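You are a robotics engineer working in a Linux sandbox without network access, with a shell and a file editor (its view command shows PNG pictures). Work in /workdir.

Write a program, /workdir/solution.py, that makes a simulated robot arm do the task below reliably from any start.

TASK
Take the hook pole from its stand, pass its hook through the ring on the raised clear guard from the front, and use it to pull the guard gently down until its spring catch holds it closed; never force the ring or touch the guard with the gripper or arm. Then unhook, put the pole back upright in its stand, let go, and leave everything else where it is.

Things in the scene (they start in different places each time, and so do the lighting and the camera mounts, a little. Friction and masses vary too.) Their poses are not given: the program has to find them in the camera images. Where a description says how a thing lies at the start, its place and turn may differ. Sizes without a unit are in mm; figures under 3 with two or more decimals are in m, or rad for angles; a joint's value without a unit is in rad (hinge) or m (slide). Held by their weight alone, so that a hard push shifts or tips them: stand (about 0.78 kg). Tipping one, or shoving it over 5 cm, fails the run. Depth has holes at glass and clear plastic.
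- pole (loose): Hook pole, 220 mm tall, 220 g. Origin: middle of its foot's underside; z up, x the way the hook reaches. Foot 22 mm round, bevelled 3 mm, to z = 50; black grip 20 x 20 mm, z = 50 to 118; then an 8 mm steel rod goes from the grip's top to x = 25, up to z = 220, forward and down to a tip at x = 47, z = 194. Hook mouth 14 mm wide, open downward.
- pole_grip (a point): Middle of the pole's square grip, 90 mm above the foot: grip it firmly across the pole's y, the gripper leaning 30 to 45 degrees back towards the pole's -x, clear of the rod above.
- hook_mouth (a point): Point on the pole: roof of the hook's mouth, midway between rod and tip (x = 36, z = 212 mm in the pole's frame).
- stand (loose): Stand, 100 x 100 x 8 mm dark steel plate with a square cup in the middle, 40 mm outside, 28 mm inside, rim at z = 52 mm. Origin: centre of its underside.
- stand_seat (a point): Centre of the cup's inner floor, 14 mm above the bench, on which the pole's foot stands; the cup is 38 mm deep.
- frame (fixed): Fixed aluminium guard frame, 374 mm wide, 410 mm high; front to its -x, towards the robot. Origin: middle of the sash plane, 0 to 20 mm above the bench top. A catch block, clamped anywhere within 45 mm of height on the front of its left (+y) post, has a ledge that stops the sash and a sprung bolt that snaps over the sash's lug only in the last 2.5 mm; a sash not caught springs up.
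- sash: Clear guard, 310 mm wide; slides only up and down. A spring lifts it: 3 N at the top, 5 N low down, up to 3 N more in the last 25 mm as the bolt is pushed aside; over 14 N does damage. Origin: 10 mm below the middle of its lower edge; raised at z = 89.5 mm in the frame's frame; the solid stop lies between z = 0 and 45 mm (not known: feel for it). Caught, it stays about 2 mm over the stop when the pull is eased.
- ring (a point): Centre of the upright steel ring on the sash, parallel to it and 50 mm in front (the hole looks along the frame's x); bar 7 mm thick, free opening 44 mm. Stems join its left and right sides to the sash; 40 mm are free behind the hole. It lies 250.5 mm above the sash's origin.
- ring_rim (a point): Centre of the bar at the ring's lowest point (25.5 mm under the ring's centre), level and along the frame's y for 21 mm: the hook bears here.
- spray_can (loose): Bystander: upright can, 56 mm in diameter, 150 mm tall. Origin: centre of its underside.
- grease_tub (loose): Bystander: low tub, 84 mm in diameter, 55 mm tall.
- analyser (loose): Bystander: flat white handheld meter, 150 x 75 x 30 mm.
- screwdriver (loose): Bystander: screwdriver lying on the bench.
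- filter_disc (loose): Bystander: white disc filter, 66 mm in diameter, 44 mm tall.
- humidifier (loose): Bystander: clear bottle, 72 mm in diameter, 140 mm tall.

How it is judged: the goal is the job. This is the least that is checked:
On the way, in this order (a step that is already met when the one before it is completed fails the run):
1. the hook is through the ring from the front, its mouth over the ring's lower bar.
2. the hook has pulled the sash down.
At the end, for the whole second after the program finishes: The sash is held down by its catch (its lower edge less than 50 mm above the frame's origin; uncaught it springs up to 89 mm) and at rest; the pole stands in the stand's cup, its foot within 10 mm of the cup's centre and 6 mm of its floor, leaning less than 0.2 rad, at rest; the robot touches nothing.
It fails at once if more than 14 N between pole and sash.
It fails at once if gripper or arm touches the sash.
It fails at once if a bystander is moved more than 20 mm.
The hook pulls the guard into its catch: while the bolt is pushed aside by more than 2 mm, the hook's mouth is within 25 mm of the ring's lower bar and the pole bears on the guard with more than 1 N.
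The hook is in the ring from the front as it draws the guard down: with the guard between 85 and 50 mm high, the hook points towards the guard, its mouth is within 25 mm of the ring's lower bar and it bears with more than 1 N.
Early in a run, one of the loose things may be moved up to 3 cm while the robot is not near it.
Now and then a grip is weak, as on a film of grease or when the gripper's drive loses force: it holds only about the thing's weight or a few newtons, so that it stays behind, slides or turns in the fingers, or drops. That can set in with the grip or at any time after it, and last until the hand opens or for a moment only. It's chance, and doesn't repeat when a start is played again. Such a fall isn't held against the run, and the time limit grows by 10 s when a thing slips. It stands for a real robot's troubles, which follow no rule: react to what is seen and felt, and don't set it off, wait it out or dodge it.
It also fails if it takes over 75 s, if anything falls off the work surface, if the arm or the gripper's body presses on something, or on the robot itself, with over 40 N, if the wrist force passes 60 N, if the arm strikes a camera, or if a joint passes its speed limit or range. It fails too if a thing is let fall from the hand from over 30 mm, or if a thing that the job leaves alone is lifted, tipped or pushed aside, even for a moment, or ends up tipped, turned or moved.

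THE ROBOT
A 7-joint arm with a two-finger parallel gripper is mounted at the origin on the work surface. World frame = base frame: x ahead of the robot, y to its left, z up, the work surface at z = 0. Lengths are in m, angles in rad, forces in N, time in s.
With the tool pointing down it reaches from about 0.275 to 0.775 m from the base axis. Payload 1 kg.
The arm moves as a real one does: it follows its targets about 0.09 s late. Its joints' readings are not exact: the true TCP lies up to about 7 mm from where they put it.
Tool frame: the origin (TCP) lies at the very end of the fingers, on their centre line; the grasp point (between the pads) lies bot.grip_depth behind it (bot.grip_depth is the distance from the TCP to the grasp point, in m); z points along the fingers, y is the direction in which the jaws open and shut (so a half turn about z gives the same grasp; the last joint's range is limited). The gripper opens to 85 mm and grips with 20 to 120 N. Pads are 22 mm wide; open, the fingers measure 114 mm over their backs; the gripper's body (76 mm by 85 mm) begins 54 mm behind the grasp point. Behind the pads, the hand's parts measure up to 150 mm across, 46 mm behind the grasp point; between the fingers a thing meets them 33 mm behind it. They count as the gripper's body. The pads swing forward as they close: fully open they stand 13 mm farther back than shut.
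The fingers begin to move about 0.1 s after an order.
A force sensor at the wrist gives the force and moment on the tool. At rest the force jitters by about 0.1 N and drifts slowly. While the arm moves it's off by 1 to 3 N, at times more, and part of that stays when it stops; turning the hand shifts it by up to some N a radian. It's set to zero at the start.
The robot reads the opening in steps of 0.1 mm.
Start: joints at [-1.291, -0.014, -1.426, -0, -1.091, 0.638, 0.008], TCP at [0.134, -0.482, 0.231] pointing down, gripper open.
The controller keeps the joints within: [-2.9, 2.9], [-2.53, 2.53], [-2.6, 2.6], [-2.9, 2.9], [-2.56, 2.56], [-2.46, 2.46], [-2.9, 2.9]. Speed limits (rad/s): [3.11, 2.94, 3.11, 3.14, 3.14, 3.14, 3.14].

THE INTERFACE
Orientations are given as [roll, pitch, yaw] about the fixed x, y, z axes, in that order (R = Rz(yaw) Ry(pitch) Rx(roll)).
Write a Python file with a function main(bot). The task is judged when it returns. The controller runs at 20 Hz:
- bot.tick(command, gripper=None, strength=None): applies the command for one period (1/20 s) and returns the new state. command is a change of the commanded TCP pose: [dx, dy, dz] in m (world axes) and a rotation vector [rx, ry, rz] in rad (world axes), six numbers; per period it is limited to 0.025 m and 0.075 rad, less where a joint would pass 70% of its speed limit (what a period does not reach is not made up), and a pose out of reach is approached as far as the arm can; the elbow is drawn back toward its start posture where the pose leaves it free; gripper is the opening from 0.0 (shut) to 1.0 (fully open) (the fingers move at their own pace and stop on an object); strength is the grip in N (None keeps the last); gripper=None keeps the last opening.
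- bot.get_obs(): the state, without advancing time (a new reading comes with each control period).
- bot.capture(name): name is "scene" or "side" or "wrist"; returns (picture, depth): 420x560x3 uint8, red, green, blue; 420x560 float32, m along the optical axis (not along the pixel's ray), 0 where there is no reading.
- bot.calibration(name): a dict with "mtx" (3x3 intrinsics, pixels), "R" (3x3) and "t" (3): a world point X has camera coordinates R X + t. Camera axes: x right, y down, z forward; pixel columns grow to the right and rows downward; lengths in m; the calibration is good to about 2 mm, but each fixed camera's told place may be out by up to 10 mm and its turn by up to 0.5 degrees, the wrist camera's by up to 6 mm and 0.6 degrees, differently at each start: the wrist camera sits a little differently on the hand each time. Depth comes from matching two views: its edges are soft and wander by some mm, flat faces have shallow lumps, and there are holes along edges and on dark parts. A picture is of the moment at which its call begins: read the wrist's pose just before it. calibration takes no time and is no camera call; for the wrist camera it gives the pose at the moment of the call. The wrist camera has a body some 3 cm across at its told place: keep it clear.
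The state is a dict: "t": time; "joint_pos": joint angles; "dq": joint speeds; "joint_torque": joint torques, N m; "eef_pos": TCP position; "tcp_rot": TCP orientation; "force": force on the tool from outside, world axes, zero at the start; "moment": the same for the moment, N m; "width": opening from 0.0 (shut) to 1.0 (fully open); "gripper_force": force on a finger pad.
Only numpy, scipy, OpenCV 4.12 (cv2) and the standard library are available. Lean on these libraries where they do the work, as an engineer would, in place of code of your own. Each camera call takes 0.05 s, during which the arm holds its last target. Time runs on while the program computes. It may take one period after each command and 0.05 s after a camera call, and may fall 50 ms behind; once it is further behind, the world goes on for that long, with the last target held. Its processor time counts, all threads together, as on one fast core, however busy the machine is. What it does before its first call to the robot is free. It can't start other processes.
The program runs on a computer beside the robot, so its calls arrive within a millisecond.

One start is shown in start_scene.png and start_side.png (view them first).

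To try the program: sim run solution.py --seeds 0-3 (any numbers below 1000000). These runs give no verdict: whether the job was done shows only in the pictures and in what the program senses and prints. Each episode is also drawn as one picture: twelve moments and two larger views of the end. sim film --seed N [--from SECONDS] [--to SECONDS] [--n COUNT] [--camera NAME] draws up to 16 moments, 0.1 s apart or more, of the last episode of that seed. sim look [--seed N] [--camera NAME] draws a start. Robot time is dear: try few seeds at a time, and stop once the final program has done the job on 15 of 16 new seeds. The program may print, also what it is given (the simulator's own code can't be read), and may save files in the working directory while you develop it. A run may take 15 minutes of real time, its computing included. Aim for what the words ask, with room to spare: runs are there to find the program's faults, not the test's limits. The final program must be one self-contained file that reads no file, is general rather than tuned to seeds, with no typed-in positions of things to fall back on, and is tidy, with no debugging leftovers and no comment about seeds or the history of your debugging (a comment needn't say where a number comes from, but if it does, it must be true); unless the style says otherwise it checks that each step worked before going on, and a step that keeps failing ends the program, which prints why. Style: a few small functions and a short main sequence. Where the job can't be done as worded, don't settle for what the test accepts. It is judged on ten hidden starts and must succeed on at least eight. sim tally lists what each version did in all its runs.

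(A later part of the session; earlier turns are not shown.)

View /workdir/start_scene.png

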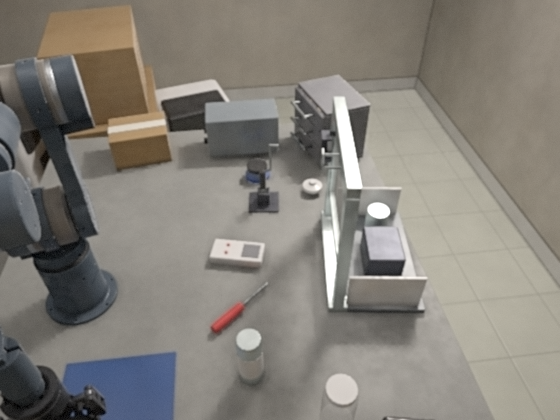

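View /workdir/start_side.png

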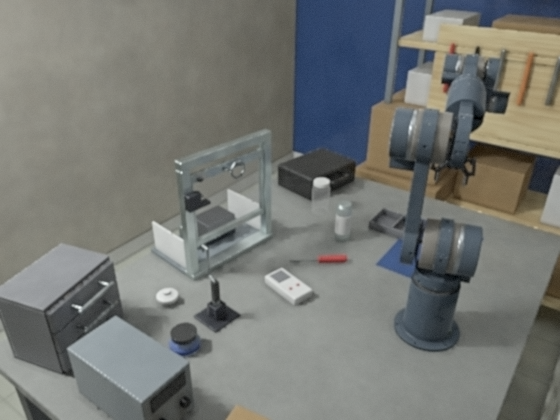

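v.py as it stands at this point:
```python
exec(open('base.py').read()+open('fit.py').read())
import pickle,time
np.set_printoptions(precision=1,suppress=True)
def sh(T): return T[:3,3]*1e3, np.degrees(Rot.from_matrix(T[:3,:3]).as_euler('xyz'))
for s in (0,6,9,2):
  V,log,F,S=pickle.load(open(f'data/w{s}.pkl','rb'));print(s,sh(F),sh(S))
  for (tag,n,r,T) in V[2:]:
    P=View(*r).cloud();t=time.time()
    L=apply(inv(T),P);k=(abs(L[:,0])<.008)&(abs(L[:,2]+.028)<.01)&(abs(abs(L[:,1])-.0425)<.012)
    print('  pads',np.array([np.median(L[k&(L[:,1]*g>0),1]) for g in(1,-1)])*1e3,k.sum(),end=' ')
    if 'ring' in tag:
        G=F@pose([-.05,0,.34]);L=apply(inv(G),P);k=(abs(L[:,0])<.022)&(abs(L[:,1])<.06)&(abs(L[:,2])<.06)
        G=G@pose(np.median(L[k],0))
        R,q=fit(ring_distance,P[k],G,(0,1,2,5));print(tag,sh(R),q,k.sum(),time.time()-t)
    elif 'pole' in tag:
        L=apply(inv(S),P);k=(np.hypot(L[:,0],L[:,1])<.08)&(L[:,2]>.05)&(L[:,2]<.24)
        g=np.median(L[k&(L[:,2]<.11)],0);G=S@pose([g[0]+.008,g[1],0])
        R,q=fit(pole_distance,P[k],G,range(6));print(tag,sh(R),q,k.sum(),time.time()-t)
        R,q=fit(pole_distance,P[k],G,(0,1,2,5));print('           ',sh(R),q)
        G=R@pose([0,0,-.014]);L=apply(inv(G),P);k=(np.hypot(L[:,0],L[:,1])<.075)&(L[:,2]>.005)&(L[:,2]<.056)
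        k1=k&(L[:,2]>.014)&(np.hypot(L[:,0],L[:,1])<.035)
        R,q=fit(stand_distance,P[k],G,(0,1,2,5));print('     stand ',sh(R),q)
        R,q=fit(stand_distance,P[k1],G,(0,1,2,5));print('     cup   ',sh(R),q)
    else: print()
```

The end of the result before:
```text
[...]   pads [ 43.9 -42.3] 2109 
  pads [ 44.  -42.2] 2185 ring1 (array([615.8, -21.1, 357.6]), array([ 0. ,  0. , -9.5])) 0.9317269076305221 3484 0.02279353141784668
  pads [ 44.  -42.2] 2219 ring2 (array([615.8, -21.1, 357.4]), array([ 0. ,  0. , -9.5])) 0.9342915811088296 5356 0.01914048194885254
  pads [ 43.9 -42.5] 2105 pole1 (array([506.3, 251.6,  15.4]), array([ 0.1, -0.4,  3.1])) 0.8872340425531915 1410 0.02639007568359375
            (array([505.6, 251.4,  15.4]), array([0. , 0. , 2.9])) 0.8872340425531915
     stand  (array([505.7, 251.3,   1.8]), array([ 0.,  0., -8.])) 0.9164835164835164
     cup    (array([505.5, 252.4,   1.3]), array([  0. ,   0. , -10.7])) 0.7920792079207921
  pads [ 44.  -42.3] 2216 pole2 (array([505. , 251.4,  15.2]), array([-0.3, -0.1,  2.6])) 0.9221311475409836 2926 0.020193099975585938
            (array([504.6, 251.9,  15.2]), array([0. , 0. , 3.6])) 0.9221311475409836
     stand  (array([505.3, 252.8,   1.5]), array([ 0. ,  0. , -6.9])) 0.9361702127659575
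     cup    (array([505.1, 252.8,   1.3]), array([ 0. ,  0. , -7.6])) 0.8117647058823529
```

```bash
cd /workdir; cat > t2.py <<'E'
GRASP = pose([0,0,0.09]) @ pose(rotvec=[0,-LEAN,0]) @ pose(rotvec=[np.pi,0,0]) @ pose([0,0,0.0187])
MOUTH=np.array([0.036,0,0.212])
def sh(T): return np.r_[T[:3,3]*1e3, np.degrees(Rot.from_matrix(T[:3,:3]).as_euler('xyz'))].round(1)
class Arm:
    def __init__(s,bot):
        s.bot=bot; s.obs=bot.get_obs(); s.cmd=s.tcp(); s.mount=np.zeros(3)
    def tcp(s):
        T=pose(s.obs['eef_pos']); T[:3,:3]=Rot.from_euler('xyz',s.obs['tcp_rot']).as_matrix(); return T
    def step(s,T,**k):
        s.obs=s.bot.tick(np.r_[T[:3,3]-s.cmd[:3,3],Rot.from_matrix(T[:3,:3]@s.cmd[:3,:3].T).as_rotvec()],**k); s.cmd=T
    def move(s,T,v=0.25,settle=True):
        A=s.cmd; d=T[:3,3]-A[:3,3]; r=Rot.from_matrix(T[:3,:3]@A[:3,:3].T).as_rotvec();L=np.linalg.norm(d)
        n=int(max(L/v,np.linalg.norm(r)/0.7,np.sqrt(L/0.15),0.2)/DT)+1
        for f in (1-np.cos(np.linspace(0,np.pi,n+1)[1:]))/2:
            X=pose(A[:3,3]+f*d,f*r); X[:3,:3]=X[:3,:3]@A[:3,:3]; s.step(X)
        if settle:
            for i in range(20):
                p=s.obs['eef_pos']; s.wait(1)
                if i>2 and np.linalg.norm(s.obs['eef_pos']-p)<1.5e-4: break
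            e=np.linalg.norm(s.obs['eef_pos']-T[:3,3])
            if e>0.0015:
                print('resync',e,s.obs['joint_pos'].round(2)); s.cmd=s.tcp(); s.move(T,settle=False); s.wait(5)
    def wait(s,n,**k):
        for _ in range(n): s.step(s.cmd,**k)
    def look(s,n='wrist'):
        s.obs=s.bot.get_obs()
        c=s.bot.calibration(n); v=View(*s.bot.capture(n),c)
        if n=='wrist': v.pose=pose(s.tcp()[:3,:3]@s.mount)@v.pose
        return v
    def force(s,n=4):
        f=[]
        for _ in range(n): s.wait(1); f.append(s.obs['force'])
        return np.mean(f,0)
def hold(a,guess):
    P=apply(inv(a.tcp()) if 0 else np.eye(4),a.look().cloud()); L=apply(inv(a.tcp()),P)
    k=(abs(L[:,1])<.008)&(np.linalg.norm(L,axis=1)<.16)&~((abs(L[:,0])<.045)&(L[:,2]<-.048))
    L=L[k]; L=L[pole_distance(apply(inv(guess),L))<.02]
    H,q=fit(pole_distance,L,guess,(0,2,4),n=300)
    print(round(a.obs['t'],2),'hold',sh(GRASP@H),round(q,2),len(L),a.obs['width'],a.obs['gripper_force']); return H
def main(bot):
    a=Arm(bot); vs=[a.look('scene'),a.look('side')]
    L=apply(inv(a.tcp()),a.look().cloud());k=(abs(L[:,0])<.008)&(abs(L[:,2]+.028)<.01)&(abs(abs(L[:,1])-.0425)<.012)
    a.mount[1]=-np.mean([np.median(L[k&(L[:,1]*g>0),1]) for g in(1,-1)])
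    F,_=find_frame(vs); xy=find_stand(vs,F)[0][0]
    a.move(pose([0.05,0.03,0.10])@a.cmd,settle=False)
    G=F@pose([-0.05,0,0.34])
    a.move(G@pose([-0.11,0,-0.10])@GRASP)
    P=a.look().cloud();L=apply(inv(G),P);k=(abs(L[:,0])<.022)&(abs(L[:,1])<.06)&(abs(L[:,2])<.06)
    R,q=fit(ring_distance,P[k],G@pose(np.median(L[k],0)),(0,1,2,5));print('ring',sh(R),q)
    S=pose([*xy,0.014])
    for off in ([-0.10,0,0.19],[-0.10,0,0.11]):
        a.move(S@pose(off)@GRASP)
        P=a.look().cloud();L=apply(inv(S),P);k=(np.hypot(L[:,0],L[:,1])<.08)&(L[:,2]>.05)&(L[:,2]<.24)
        g=np.median(L[k&(L[:,2]<.11)],0);S,q=fit(pole_distance,P[k],S@pose([g[0]+.008,g[1],0]),(0,1,2,5));print('pole',sh(S),q)
    G=S@pose([0,0,-.014]);L=apply(inv(G),P);k=(np.hypot(L[:,0],L[:,1])<.075)&(L[:,2]>.005)&(L[:,2]<.056)
    C,q=fit(stand_distance,P[k],G,(0,1,2,5));print('stand',sh(C),q)
    a.move(S@GRASP); f0=a.force()
    a.wait(16,gripper=0,strength=80); print('grip',a.obs['t'],a.force()-f0)
    H=hold(a,inv(GRASP))
    a.move(pose([0,0,.07])@a.cmd); H=hold(a,H); print('weight',a.force()-f0)
    def at(x,z): return R@pose(np.array([x,0,z])-MOUTH)@inv(H)
    a.move(pose([-.04,0,.05])@a.cmd,settle=False)
    a.move(at(-.045,.007)); H=hold(a,H); f0=a.force()
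    a.move(at(-.022,.007))
    a.move(at(0,.007),v=.02); print('in',a.force()-f0); a.look('scene');a.look('side')
    a.move(at(0,-.015),v=.03); f0=a.force(); print('pull',a.obs['t'],f0); z=-.015
    while z>-.125:
        z-=(.025 if z>-.058 else .006)*DT; a.step(at(0,z)); f=a.obs['force']-f0
        if np.linalg.norm(f)>9.5: break
    print('stop',a.obs['t'],z,a.force()-f0); hold(a,H)
    a.move(at(0,z+.008),v=.02); print('eased',a.force()-f0); H=hold(a,H); a.look('scene');a.look('side')
    z+=.029+.002
    a.move(at(0,z),v=.05); a.move(at(-.045,z),v=.05);print('out',a.obs['t'],a.force()-f0)
    a.move(at(-.09,-.0)); H=hold(a,H)
    D=S.copy(); D[:3,3]=C[:3,3]+[0,0,.014]
    a.move(D@pose([-.04,0,.11])@inv(H),settle=False)
    a.move(D@pose([0,0,.05])@inv(H)); H=hold(a,H); f0=a.force(); z=.05;print('place',a.obs['t'])
    while z>-.005:
        z-=(.03 if z>.008 else .01)*DT; a.step(D@pose([0,0,z])@inv(H)); f=a.obs['force']-f0
        if f[2]>4: break
    print('down',z,a.force()-f0)
    a.wait(14,gripper=1); a.move(D@pose([-.1,0,.11])@GRASP);a.look()
E
cat > dev.py <<'E'

_main=main
def main(bot):
    import pickle,time
    class Proxy:
        grip_depth=bot.grip_depth; log=[]; views=[]
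        def tick(s,c,**k):
            o=bot.tick(c,**k); s.log.append((o,np.array(c),k)); return o
        def get_obs(s): return bot.get_obs()
        def calibration(s,n): return bot.calibration(n)
        def capture(s,n):
            o=bot.get_obs(); c=bot.calibration(n); r=bot.capture(n); s.views.append((o,n,(*r,c))); return r
    p=Proxy()
    try: _main(p)
    finally: pickle.dump((p.views,p.log),open('/workdir/data/c_%d.pkl'%(time.time()*1000),'wb'))
E
cat base.py fit.py t2.py dev.py > run1.py; for s in 0 6; do sim run run1.py --seeds $s; mv data/c_* data/r$s.pkl; done
```

```text
seed 0: ran (43.37 s, 0.07 s of it while the program computed)
  peaks (forces smoothed over 0.04 s; joint_speed as a share of its limit): {'wrist_N': 9.39, 'joint_speed': 0.53}
  printed:
    resync 0.0015973888395140188 [ 0.09 -1.06 -2.13 -0.2  -1.28  0.05  0.25]
    ring [526.6 -61.  344.1   0.    0.  -10.1] 0.93158953722334
    pole [450.  404.8  17.3   0.    0.   10.9] 0.8837209302325582
    resync 0.0015994074893549526 [ 1.36 -0.41 -2.1  -0.75 -1.02  0.2   1.35]
    pole [449.9 403.7  17.9   0.    0.   11.5] 0.9334763948497854
    stand [449.9 406.5   3.7   0.    0.    3.8] 0.9201680672268907
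    resync 0.0016424983181527254 [ 1.13 -0.08 -2.07 -0.85 -0.79  0.04  1.42]
    grip 11.0167 [-0.24812327  0.92569748  0.83401655]
    11.22 hold [-0.1 -0.  -1.6  0.   0.7  0. ] 0.91 11887 0.21920374707259954 78.86120080947876
    resync 0.002110422862855404 [ 1.13 -0.17 -1.99 -0.75 -0.86  0.09  1.25]
    12.87 hold [ 0.4 -0.  -1.8  0.   0.6  0. ] 0.96 10910 0.21920374707259954 78.63162159919739
    weight [ 0.35321131  0.03559409 -2.62304347]
    16.12 hold [ 0.3 -0.  -1.8  0.   0.6  0. ] 0.99 11142 0.21920374707259954 78.53882789611816
    resync 0.0017982238357739716 [ 0.04 -0.89 -2.28 -0.19 -1.2  -0.21  0.26]
    resync 0.0021789335479180175 [ 0.02 -0.82 -2.26 -0.17 -1.12 -0.18  0.24]
    in [-0.03093426 -0.17958873  0.03056194]
    pull 21.1667 [-4.39723439 -2.582169   -6.34564641]
    stop 28.3167 -0.09114999999999955 [-1.97467748 -0.43194707 10.79674527]
    28.52 hold [ 1.1 -0.  -1.6  0.   0.1  0. ] 0.99 11202 0.21920374707259954 79.9986219406128
    resync 0.0025243385892673147 [ 0.04 -0.77 -2.43 -0.22 -1.01 -0.28  0.32]
    eased [ 0.09912437  0.14536743 -0.22878158]
    30.17 hold [ 0.2 -0.  -1.7  0.   0.7  0. ] 0.98 11205 0.21920374707259954 78.7105393409729
    resync 0.00431153450151489 [ 0.03 -0.8  -2.39 -0.2  -1.04 -0.25  0.29]
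    resync 0.0018678037043552557 [ 0.09 -1.01 -2.49 -0.24 -1.2  -0.29  0.34]
    out 33.1167 [ 0.5065551  -0.06068057  0.07068146]
    34.32 hold [ 0.3 -0.  -1.6  0.   0.6  0. ] 0.99 11135 0.21920374707259954 78.61194133758545
    37.32 hold [ 0.2 -0.  -1.9  0.   0.7  0. ] 0.94 11192 0.21920374707259954 78.57421159744263
    place 37.5667
    down -0.0010000000000000278 [-1.57836806 -1.47969002  8.34652466]
seed 0 drawn, picture: /workdir/pics/film_18_0.png
1 run
seed 6: ran (43.71 s, 0.06 s of it while the program computed)
  peaks (forces smoothed over 0.04 s; joint_speed as a share of its limit): {'wrist_N': 8.6, 'joint_speed': 0.59}
  printed:
    ring [628.3 -19.3 354.7   0.    0.   -2.3] 0.9602649006622517
    pole [ 444.8 -209.8   19.4    0.     0.   -11. ] 0.8408488063660478
    pole [ 444.9 -208.6   20.2    0.     0.   -10.8] 0.9174107142857143
    stand [ 444.8 -210.     5.8    0.     0.    -3. ] 0.9129511677282378
    resync 0.0015726096954596697 [-0.81 -0.68 -2.45  0.6  -0.98 -0.18 -0.92]
    grip 9.6583 [ 0.31381054 -0.1680402  -0.19631023]
    9.86 hold [-0.8 -0.  -1.7  0.   0.2  0. ] 0.93 11979 0.22060889929742386 79.58732485771179
    resync 0.0035612270840916136 [-0.79 -0.75 -2.32  0.5  -1.08 -0.13 -0.77]
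    11.36 hold [-0.5  0.  -1.5  0.   0.1  0. ] 0.96 11186 0.22060889929742386 79.4066834449768
    weight [ 0.19768378 -0.25714937 -2.32479738]
    14.16 hold [-0.6  0.  -1.4  0.   0.1  0. ] 1.0 11381 0.22060889929742386 79.24392700195312
    in [ 0.12812831 -0.37376473 -0.17989102]
    resync 0.0016212518484375149 [-0.01 -0.44 -2.06 -0.03 -0.86 -0.1   0.05]
    pull 18.9083 [-2.55696661 -1.11643673 -4.08572162]
    stop 28.5583 -0.10614999999999929 [-1.77428478 -0.05623404 10.01229062]
    28.76 hold [ 0.2  0.  -1.5  0.  -0.4  0. ] 0.99 11422 0.22060889929742386 80.56309461593628
    resync 0.005314820009499131 [-0.   -0.35 -2.18 -0.05 -0.74 -0.2   0.07]
    eased [-0.02407605  0.24849557 -0.11575097]
    30.16 hold [-0.3  0.  -1.4 -0.   0.  -0. ] 0.99 11467 0.22060889929742386 79.42843794822693
    resync 0.0071308838101699565 [-0.01 -0.39 -2.14 -0.04 -0.78 -0.16  0.06]
    out 32.6583 [ 0.06758188  0.29600415 -0.02958228]
    resync 0.002234535153180638 [ 0.01 -0.79 -2.24 -0.04 -1.05 -0.12  0.06]
    34.46 hold [-0.5  0.  -1.5 -0.   0.1 -0. ] 0.99 11337 0.22060889929742386 79.39227819442749
    37.36 hold [-0.6  0.  -1.5 -0.   0.1 -0. ] 0.96 11357 0.22060889929742386 79.39013600349426
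    place 37.6083
    down -0.0010000000000000278 [-0.98173637  1.18454439  9.44192386]
seed 6 drawn, picture: /workdir/pics/film_19_6.png
1 run
```

View /workdir/pics/film_18_0.png

```bash
cd /workdir; cat > v.py <<'E'
import pickle,cv2,numpy as np
im=np.full((1200,1800,3),255,np.uint8)
for j,s in enumerate((0,6)):
  V,log=pickle.load(open(f'data/r{s}.pkl','rb'))
  t=np.array([o['t'] for o,_,_ in log]);f=np.array([o['force'] for o,_,_ in log]);p=np.array([o['eef_pos'] for o,_,_ in log]);c=np.cumsum([c[:3] for _,c,_ in log],0)
  for g in range(-10,11,2): cv2.line(im,(0,300+600*j-g*25),(1800,300+600*j-g*25),(220,220,220))
  for k,col in enumerate([(0,0,255),(0,160,0),(255,0,0)]): cv2.polylines(im,[np.int32(np.c_[(t-10)*55,300+600*j-f[:,k]*25])],0,col)
  cv2.polylines(im,[np.int32(np.c_[(t-10)*55,600+600*j-p[:,2]*2000])],0,(0,0,0))
  if j==0:
    i0=np.searchsorted(t,27.4)
    for i in range(i0,i0+62):print(round(t[i],2),((c[i]-c[i0])*1e3).round(1),((p[i]-p[i0])*1e3).round(1),f[i].round(1))
cv2.imwrite('m.png',im)
V,log=pickle.load(open(f'data/r0.pkl','rb'));r=[]
for o,n,(a,z,c) in [V[i] for i in (7,8,11,12)]:
    c=cv2.applyColorMap(np.uint8(np.clip(z/.3,0,1)*255),cv2.COLORMAP_TURBO);c[z==0]=0
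    r.append(np.vstack([a[...,::-1],c]))
cv2.imwrite('m2.png',np.hstack(r))
E
python3 v.py
```

View /workdir/m.png

View /workdir/m2.png

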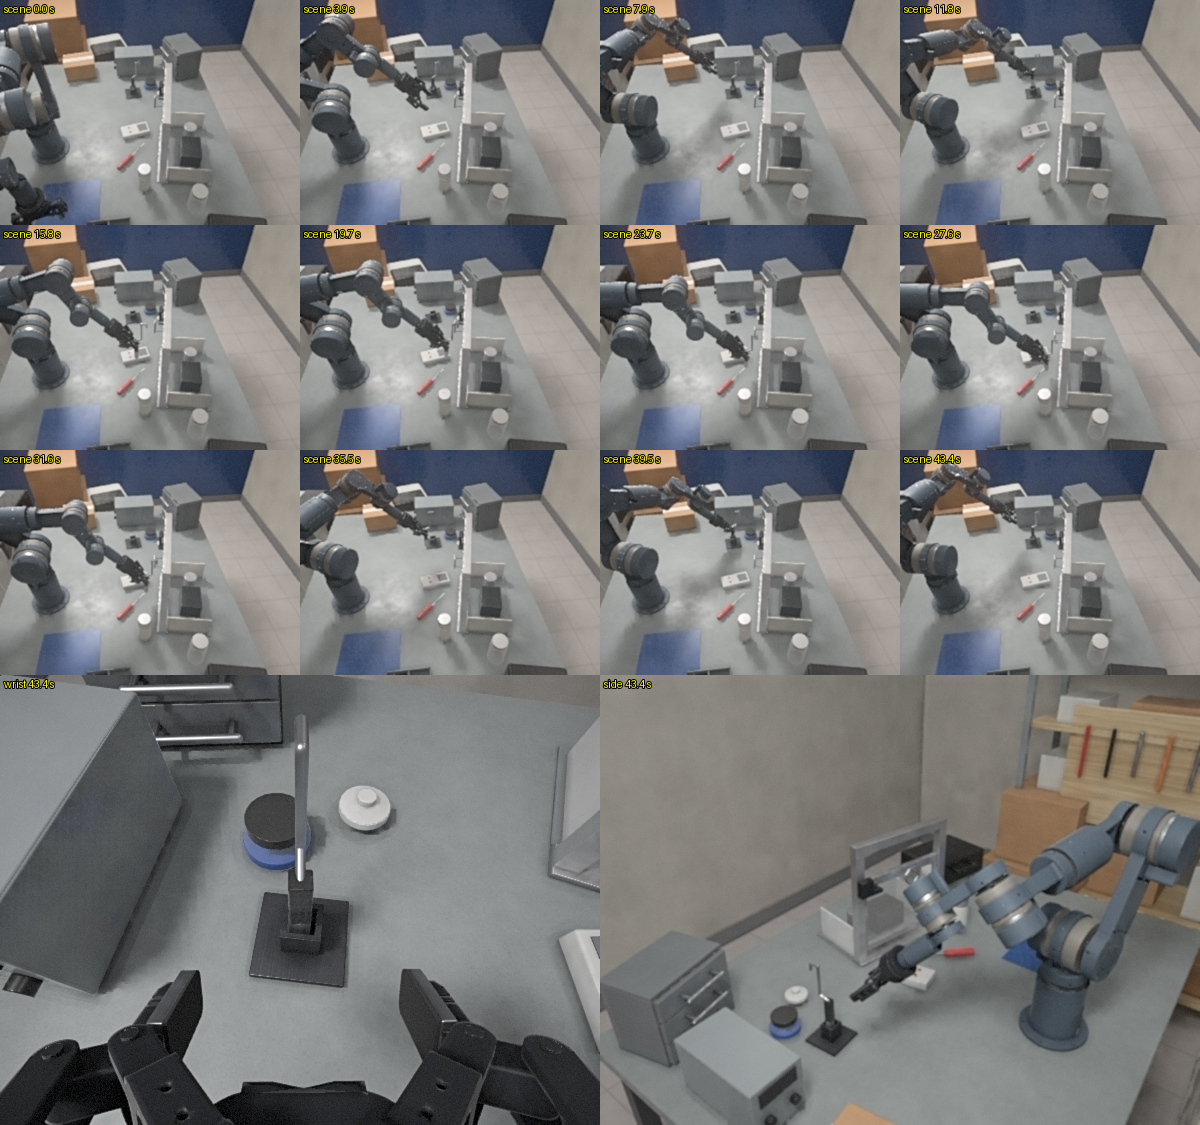

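```text
27.42 [0. 0. 0.] [0. 0. 0.] [-4.5 -2.7 -1.3]
27.47 [ 0.   0.  -0.3] [-0.   0.  -0.3] [-4.6 -2.5 -1.1]
27.52 [ 0.   0.  -0.6] [-0.1 -0.  -0.7] [-4.3 -2.  -1.8]
27.57 [ 0.   0.  -0.9] [-0.2  0.  -1.2] [-4.4 -2.4 -2. ]
27.62 [ 0.   0.  -1.2] [-0.2  0.  -1.5] [-4.5 -2.2 -2. ]
27.67 [ 0.   0.  -1.5] [-0.2  0.  -1.8] [-4.7 -2.4 -2.3]
27.72 [ 0.   0.  -1.8] [-0.2  0.  -2. ] [-4.5 -2.3 -2.4]
27.77 [ 0.   0.  -2.1] [-0.1  0.  -2.3] [-4.5 -2.3 -2.1]
27.82 [ 0.   0.  -2.4] [-0.1  0.  -2.5] [-4.6 -2.4 -2.1]
27.87 [ 0.   0.  -2.7] [-0.1  0.  -2.8] [-4.9 -2.7 -2.1]
27.92 [ 0.  0. -3.] [-0.1  0.  -3.1] [-4.6 -2.6 -2.1]
27.97 [ 0.   0.  -3.3] [ 0.1  0.  -3.2] [-5.1 -2.9 -1.5]
28.02 [ 0.   0.  -3.6] [ 0.3  0.  -3.3] [-5.1 -2.5 -0.6]
28.07 [ 0.   0.  -3.9] [ 0.4  0.  -3.3] [-5.1 -2.9  0.2]
28.12 [ 0.   0.  -4.2] [ 0.6  0.  -3.4] [-5.6 -2.7  1. ]
28.17 [ 0.   0.  -4.5] [ 0.8  0.  -3.5] [-5.2 -2.5  1.7]
28.22 [ 0.   0.  -4.8] [ 0.9  0.  -3.6] [-6.  -2.6  2.3]
28.27 [ 0.   0.  -5.1] [ 1.1  0.  -3.6] [-6.1 -2.8  2.6]
28.32 [ 0.   0.  -5.4] [ 1.3  0.1 -3.7] [-6.3 -2.7  3.5]
28.37 [ 0.   0.  -5.4] [ 1.5  0.1 -3.8] [-6.3 -3.   4.3]
28.42 [ 0.   0.  -5.4] [ 1.6  0.1 -3.8] [-6.6 -2.9  4.7]
28.47 [ 0.   0.  -5.4] [ 1.6  0.1 -3.8] [-6.2 -3.   4.5]
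28.52 [ 0.   0.  -5.4] [ 1.6  0.1 -3.8] [-6.4 -3.2  4.4]
28.62 [ 0.   0.  -5.1] [ 1.6  0.1 -3.8] [-6.3 -2.9  4.2]
28.67 [ 0.   0.  -4.2] [ 1.6  0.1 -3.8] [-6.2 -3.   3.9]
28.72 [ 0.   0.  -2.9] [ 1.6  0.1 -3.8] [-6.2 -3.   4.3]
28.77 [ 0.   0.  -1.4] [ 1.6  0.1 -3.8] [-6.3 -3.1  4.2]
28.82 [0.  0.  0.1] [ 1.5  0.  -3.8] [-5.7 -4.1  5.5]
28.87 [0.  0.  1.4] [ 1.2 -0.1 -3.8] [-5.8 -3.9  4.7]
28.92 [0.  0.  2.3] [ 0.7 -0.3 -3.6] [-5.1 -3.7  2.7]
28.97 [0.  0.  2.6] [ 0.2 -0.5 -3.4] [-4.3 -3.1  1.9]
29.02 [0.  0.  2.6] [-0.1 -0.4 -3.3] [-4.2 -3.5  1.1]
29.07 [0.  0.  2.6] [-0.4 -0.3 -3.2] [-3.7 -4.2  0.9]
29.12 [0.  0.  2.6] [-0.7 -0.1 -3.1] [-3.  -3.8 -0.4]
29.17 [0.  0.  2.6] [-1.2  0.2 -2.9] [-3.2 -3.6 -2.4]
29.22 [0.  0.  2.6] [-1.4  0.3 -2.5] [-3.7 -3.4 -3. ]
29.27 [0.  0.  2.6] [-1.2  0.5 -1.7] [-4.3 -3.5 -2.6]
29.32 [0.  0.  2.6] [-0.9  0.6 -0.8] [-5.  -3.5 -2.1]
29.37 [0.  0.  2.6] [-0.8  0.6 -0.2] [-3.9 -3.  -4.8]
29.42 [0.  0.  2.6] [-1.1  0.7 -0.1] [-4.1 -2.9 -5.2]
29.47 [0.  0.  2.6] [-1.1  0.7 -0.1] [-4.2 -2.4 -5.9]
29.52 [ 0.1 -0.1  2.8] [-1.2  0.5  0. ] [-4.6 -2.2 -6.4]
29.57 [ 0.4 -0.2  3.3] [-1.2  0.3  0.2] [-4.7 -2.7 -6.7]
29.62 [ 0.8 -0.4  4. ] [-1.   0.1  0.6] [-4.9 -2.1 -7.3]
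29.67 [ 1.1 -0.6  4.5] [-0.7 -0.2  1.3] [-4.3 -2.6 -7.3]
29.72 [ 1.2 -0.7  4.7] [-0.3 -0.5  2.2] [-4.2 -2.6 -7.1]
29.77 [ 1.2 -0.7  4.7] [ 0.  -0.7  2.9] [-4.3 -2.2 -6.4]
29.82 [ 1.2 -0.7  4.7] [ 0.3 -0.9  3.4] [-4.4 -1.9 -6.4]
29.87 [ 1.2 -0.7  4.7] [ 0.3 -0.9  3.5] [-4.4 -2.4 -6.4]
29.92 [ 1.2 -0.7  4.7] [ 0.3 -0.9  3.5] [-4.3 -2.2 -6.5]
29.97 [ 1.2 -0.7  4.7] [ 0.3 -0.9  3.5] [-4.2 -2.2 -6.4]
30.02 [ 1.2 -0.7  4.7] [ 0.3 -0.9  3.5] [-4.4 -2.4 -6.6]
30.07 [ 1.2 -0.7  4.7] [ 0.3 -0.9  3.5] [-4.3 -2.5 -6.5]
30.12 [ 1.2 -0.7  4.7] [ 0.3 -0.9  3.5] [-4.3 -2.4 -6.6]
30.17 [ 1.2 -0.7  4.7] [ 0.3 -0.9  3.5] [-4.2 -2.5 -6.6]
30.37 [ 1.2 -0.7  5.3] [ 0.3 -0.9  3.5] [-4.4 -2.4 -6.3]
30.42 [ 1.2 -0.7  6.9] [ 0.4 -0.8  3.6] [-4.3 -2.8 -7. ]
30.47 [ 1.2 -0.7  9.5] [ 0.8 -0.5  4.7] [-4.4 -2.8 -7.5]
30.52 [ 1.2 -0.7 12.7] [ 2.  -0.2  7.3] [-4.1 -3.  -6.5]
30.57 [ 1.2 -0.7 16.2] [ 2.5 -0.1 10.6] [-4.  -3.6 -6.4]
30.62 [ 1.2 -0.7 19.8] [ 2.3 -0.3 13.9] [-5.  -3.2 -7.2]
30.67 [ 1.2 -0.7 23. ] [ 2.2 -0.4 17.8] [-4.9 -3.  -6.2]
```

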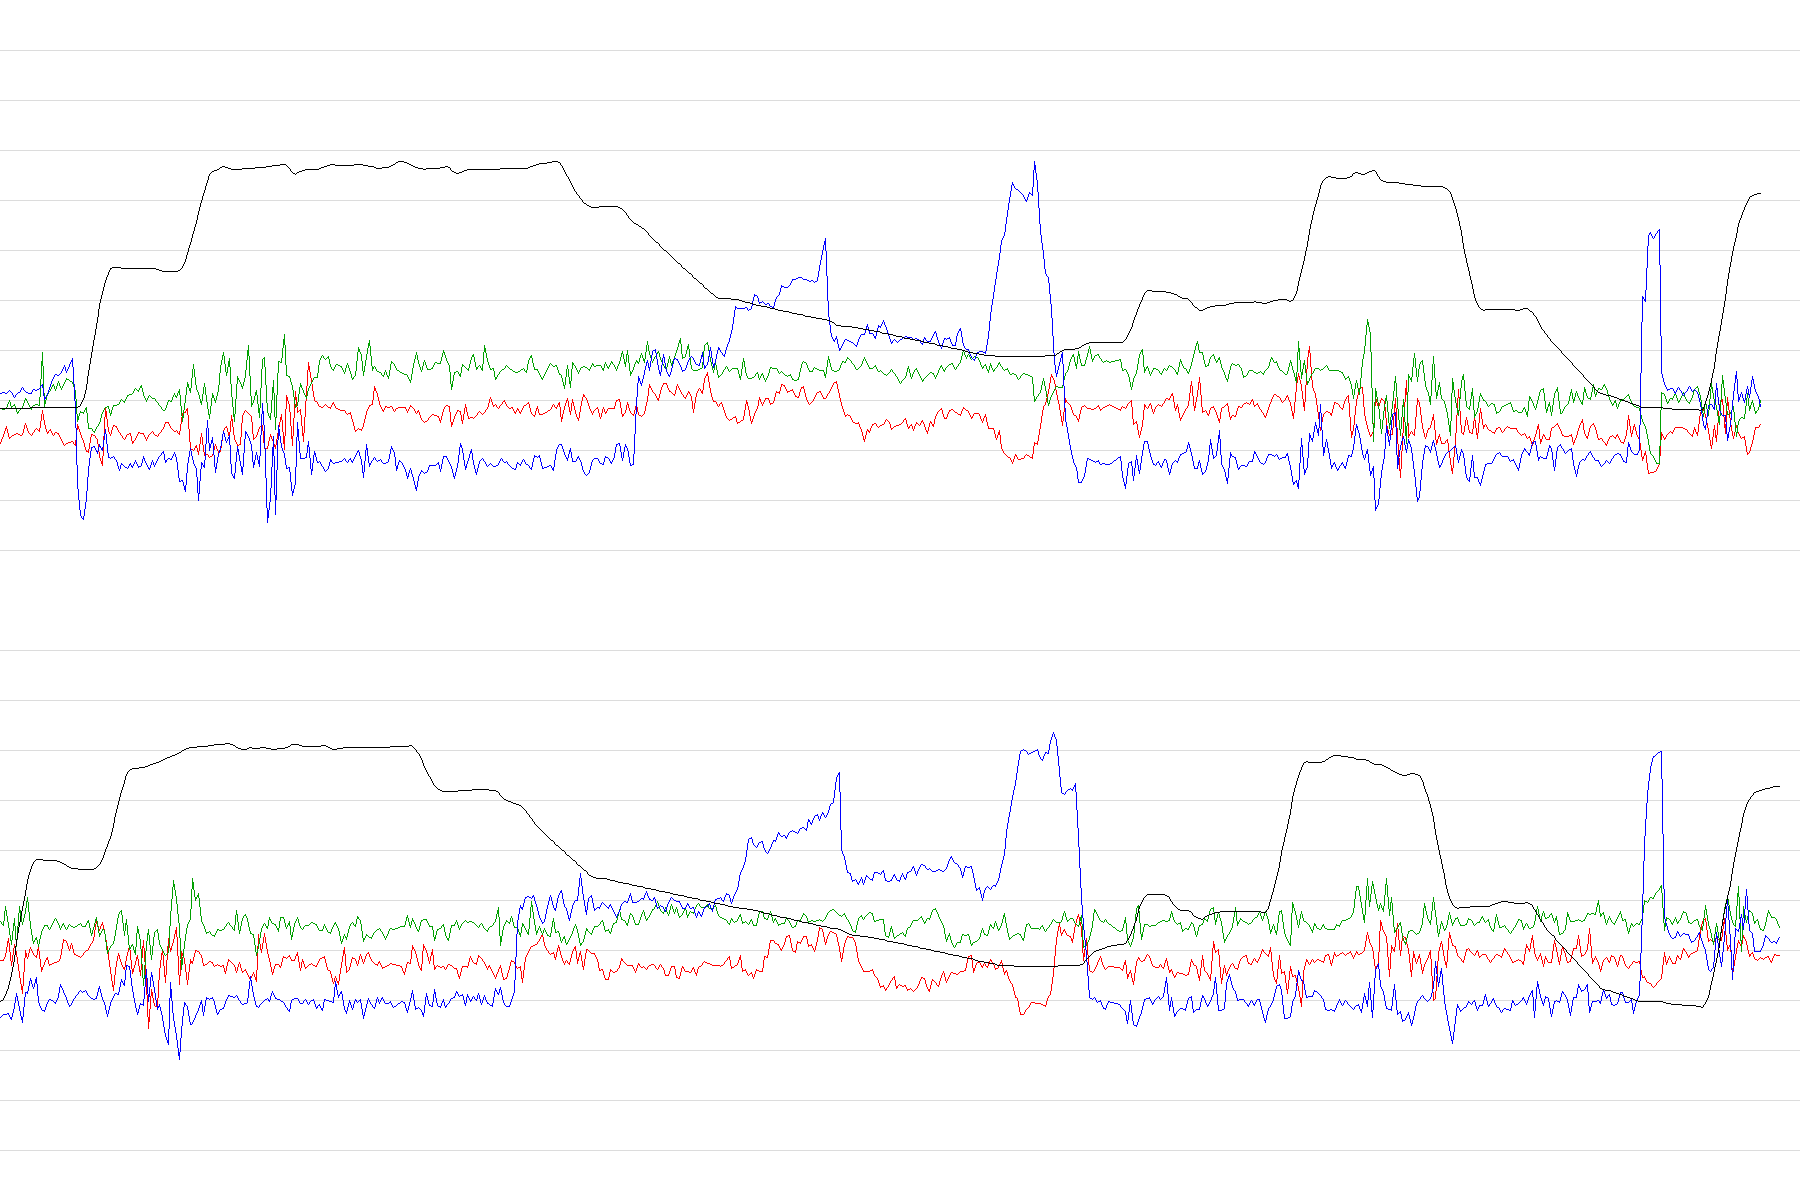

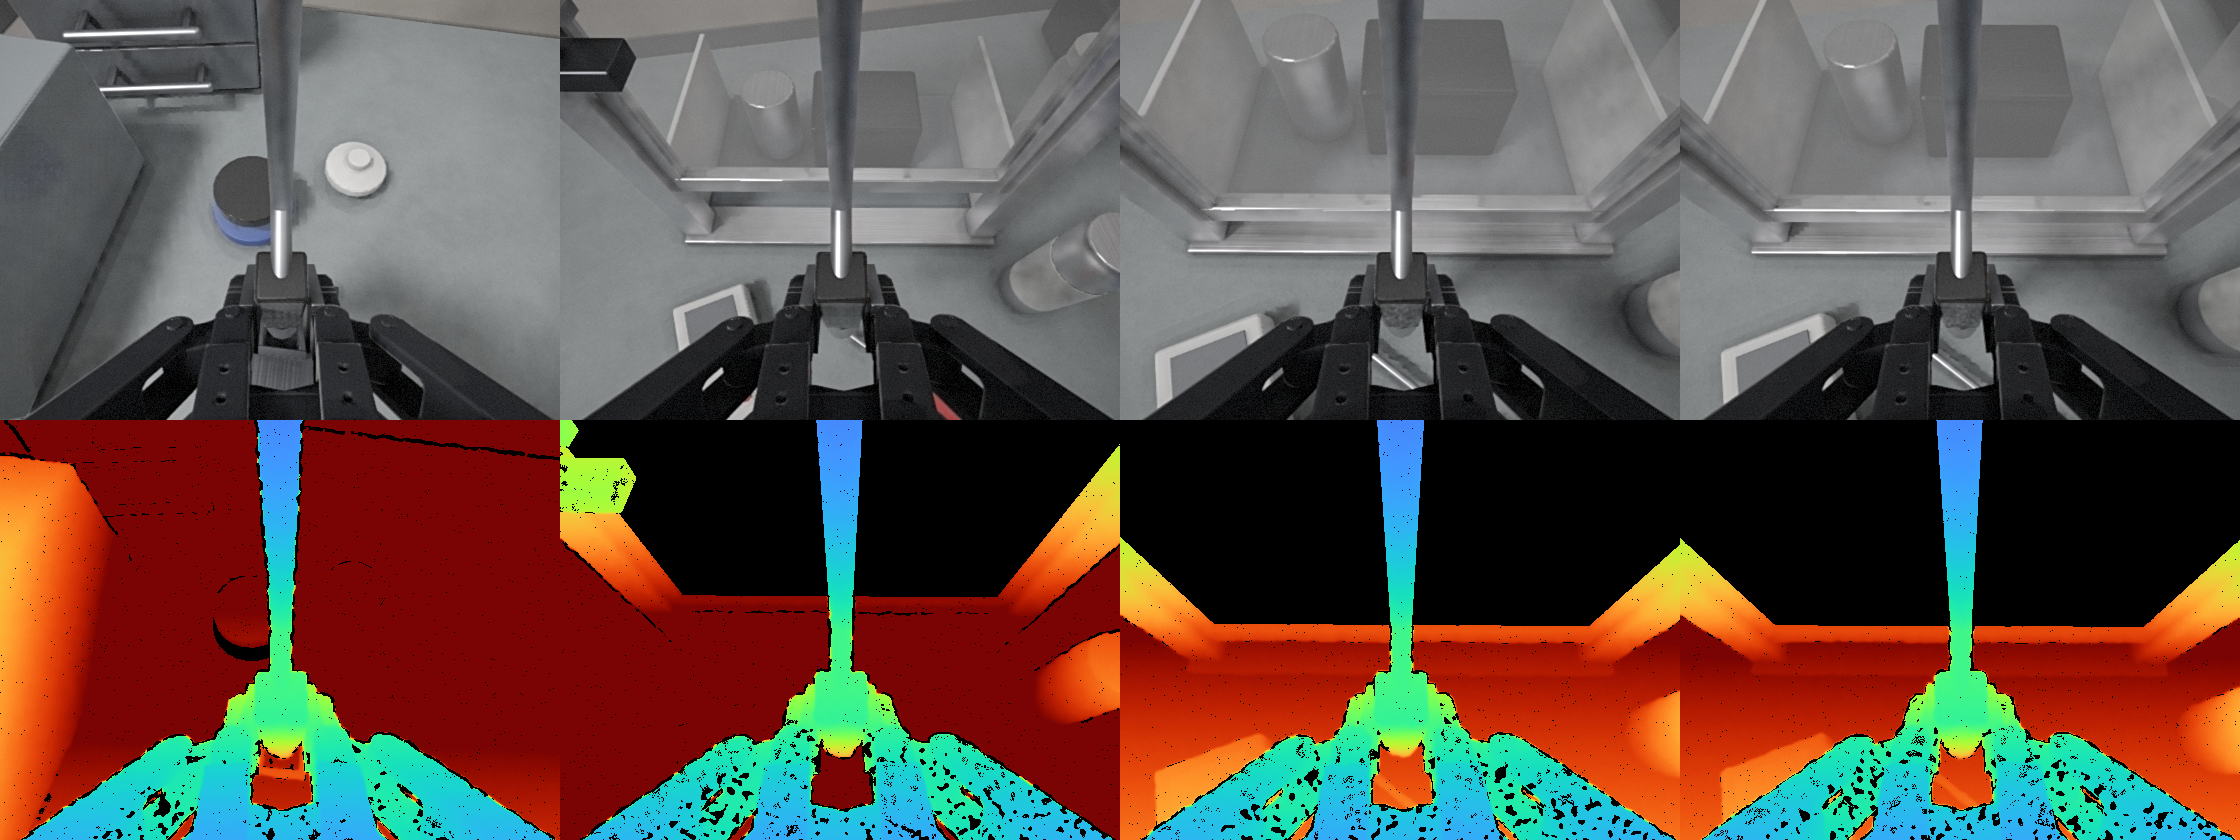

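```bash
cd /workdir; cat > tr.py <<'E'
import pickle,cv2,numpy as np,sys
S=sys.argv[1:]
im=np.full((600*len(S),2000,3),255,np.uint8)
for j,s in enumerate(S):
  V,log=pickle.load(open(f'data/r{s}.pkl','rb'))
  t=np.array([o['t'] for o,_,_ in log]);p=np.array([o['eef_pos'] for o,_,_ in log]);c=V[0][0]['eef_pos']+np.cumsum([c[:3] for _,c,_ in log],0)
  e=p-np.array([np.interp(t-.065,t,c[:,k]) for k in range(3)]).T;sc=2000/t[-1]
  for g in range(-10,11,2): cv2.line(im,(0,300+600*j-g*25),(2000,300+600*j-g*25),(220,220,220) if g else (0,0,0))
  for k,col in enumerate([(0,0,255),(0,160,0),(255,0,0)]): cv2.polylines(im,[np.int32(np.c_[t*sc,300+600*j-e[:,k]*25000])],0,col)
  cv2.polylines(im,[np.int32(np.c_[t*sc,600+600*j-c[:,2]*1500])],0,(0,0,0))
  cv2.polylines(im,[np.int32(np.c_[t*sc,1000+600*j-c[:,0]*1500])],0,(200,0,200))
cv2.imwrite('m.png',im)
E
python3 tr.py 0 6
```

View /workdir/m.png

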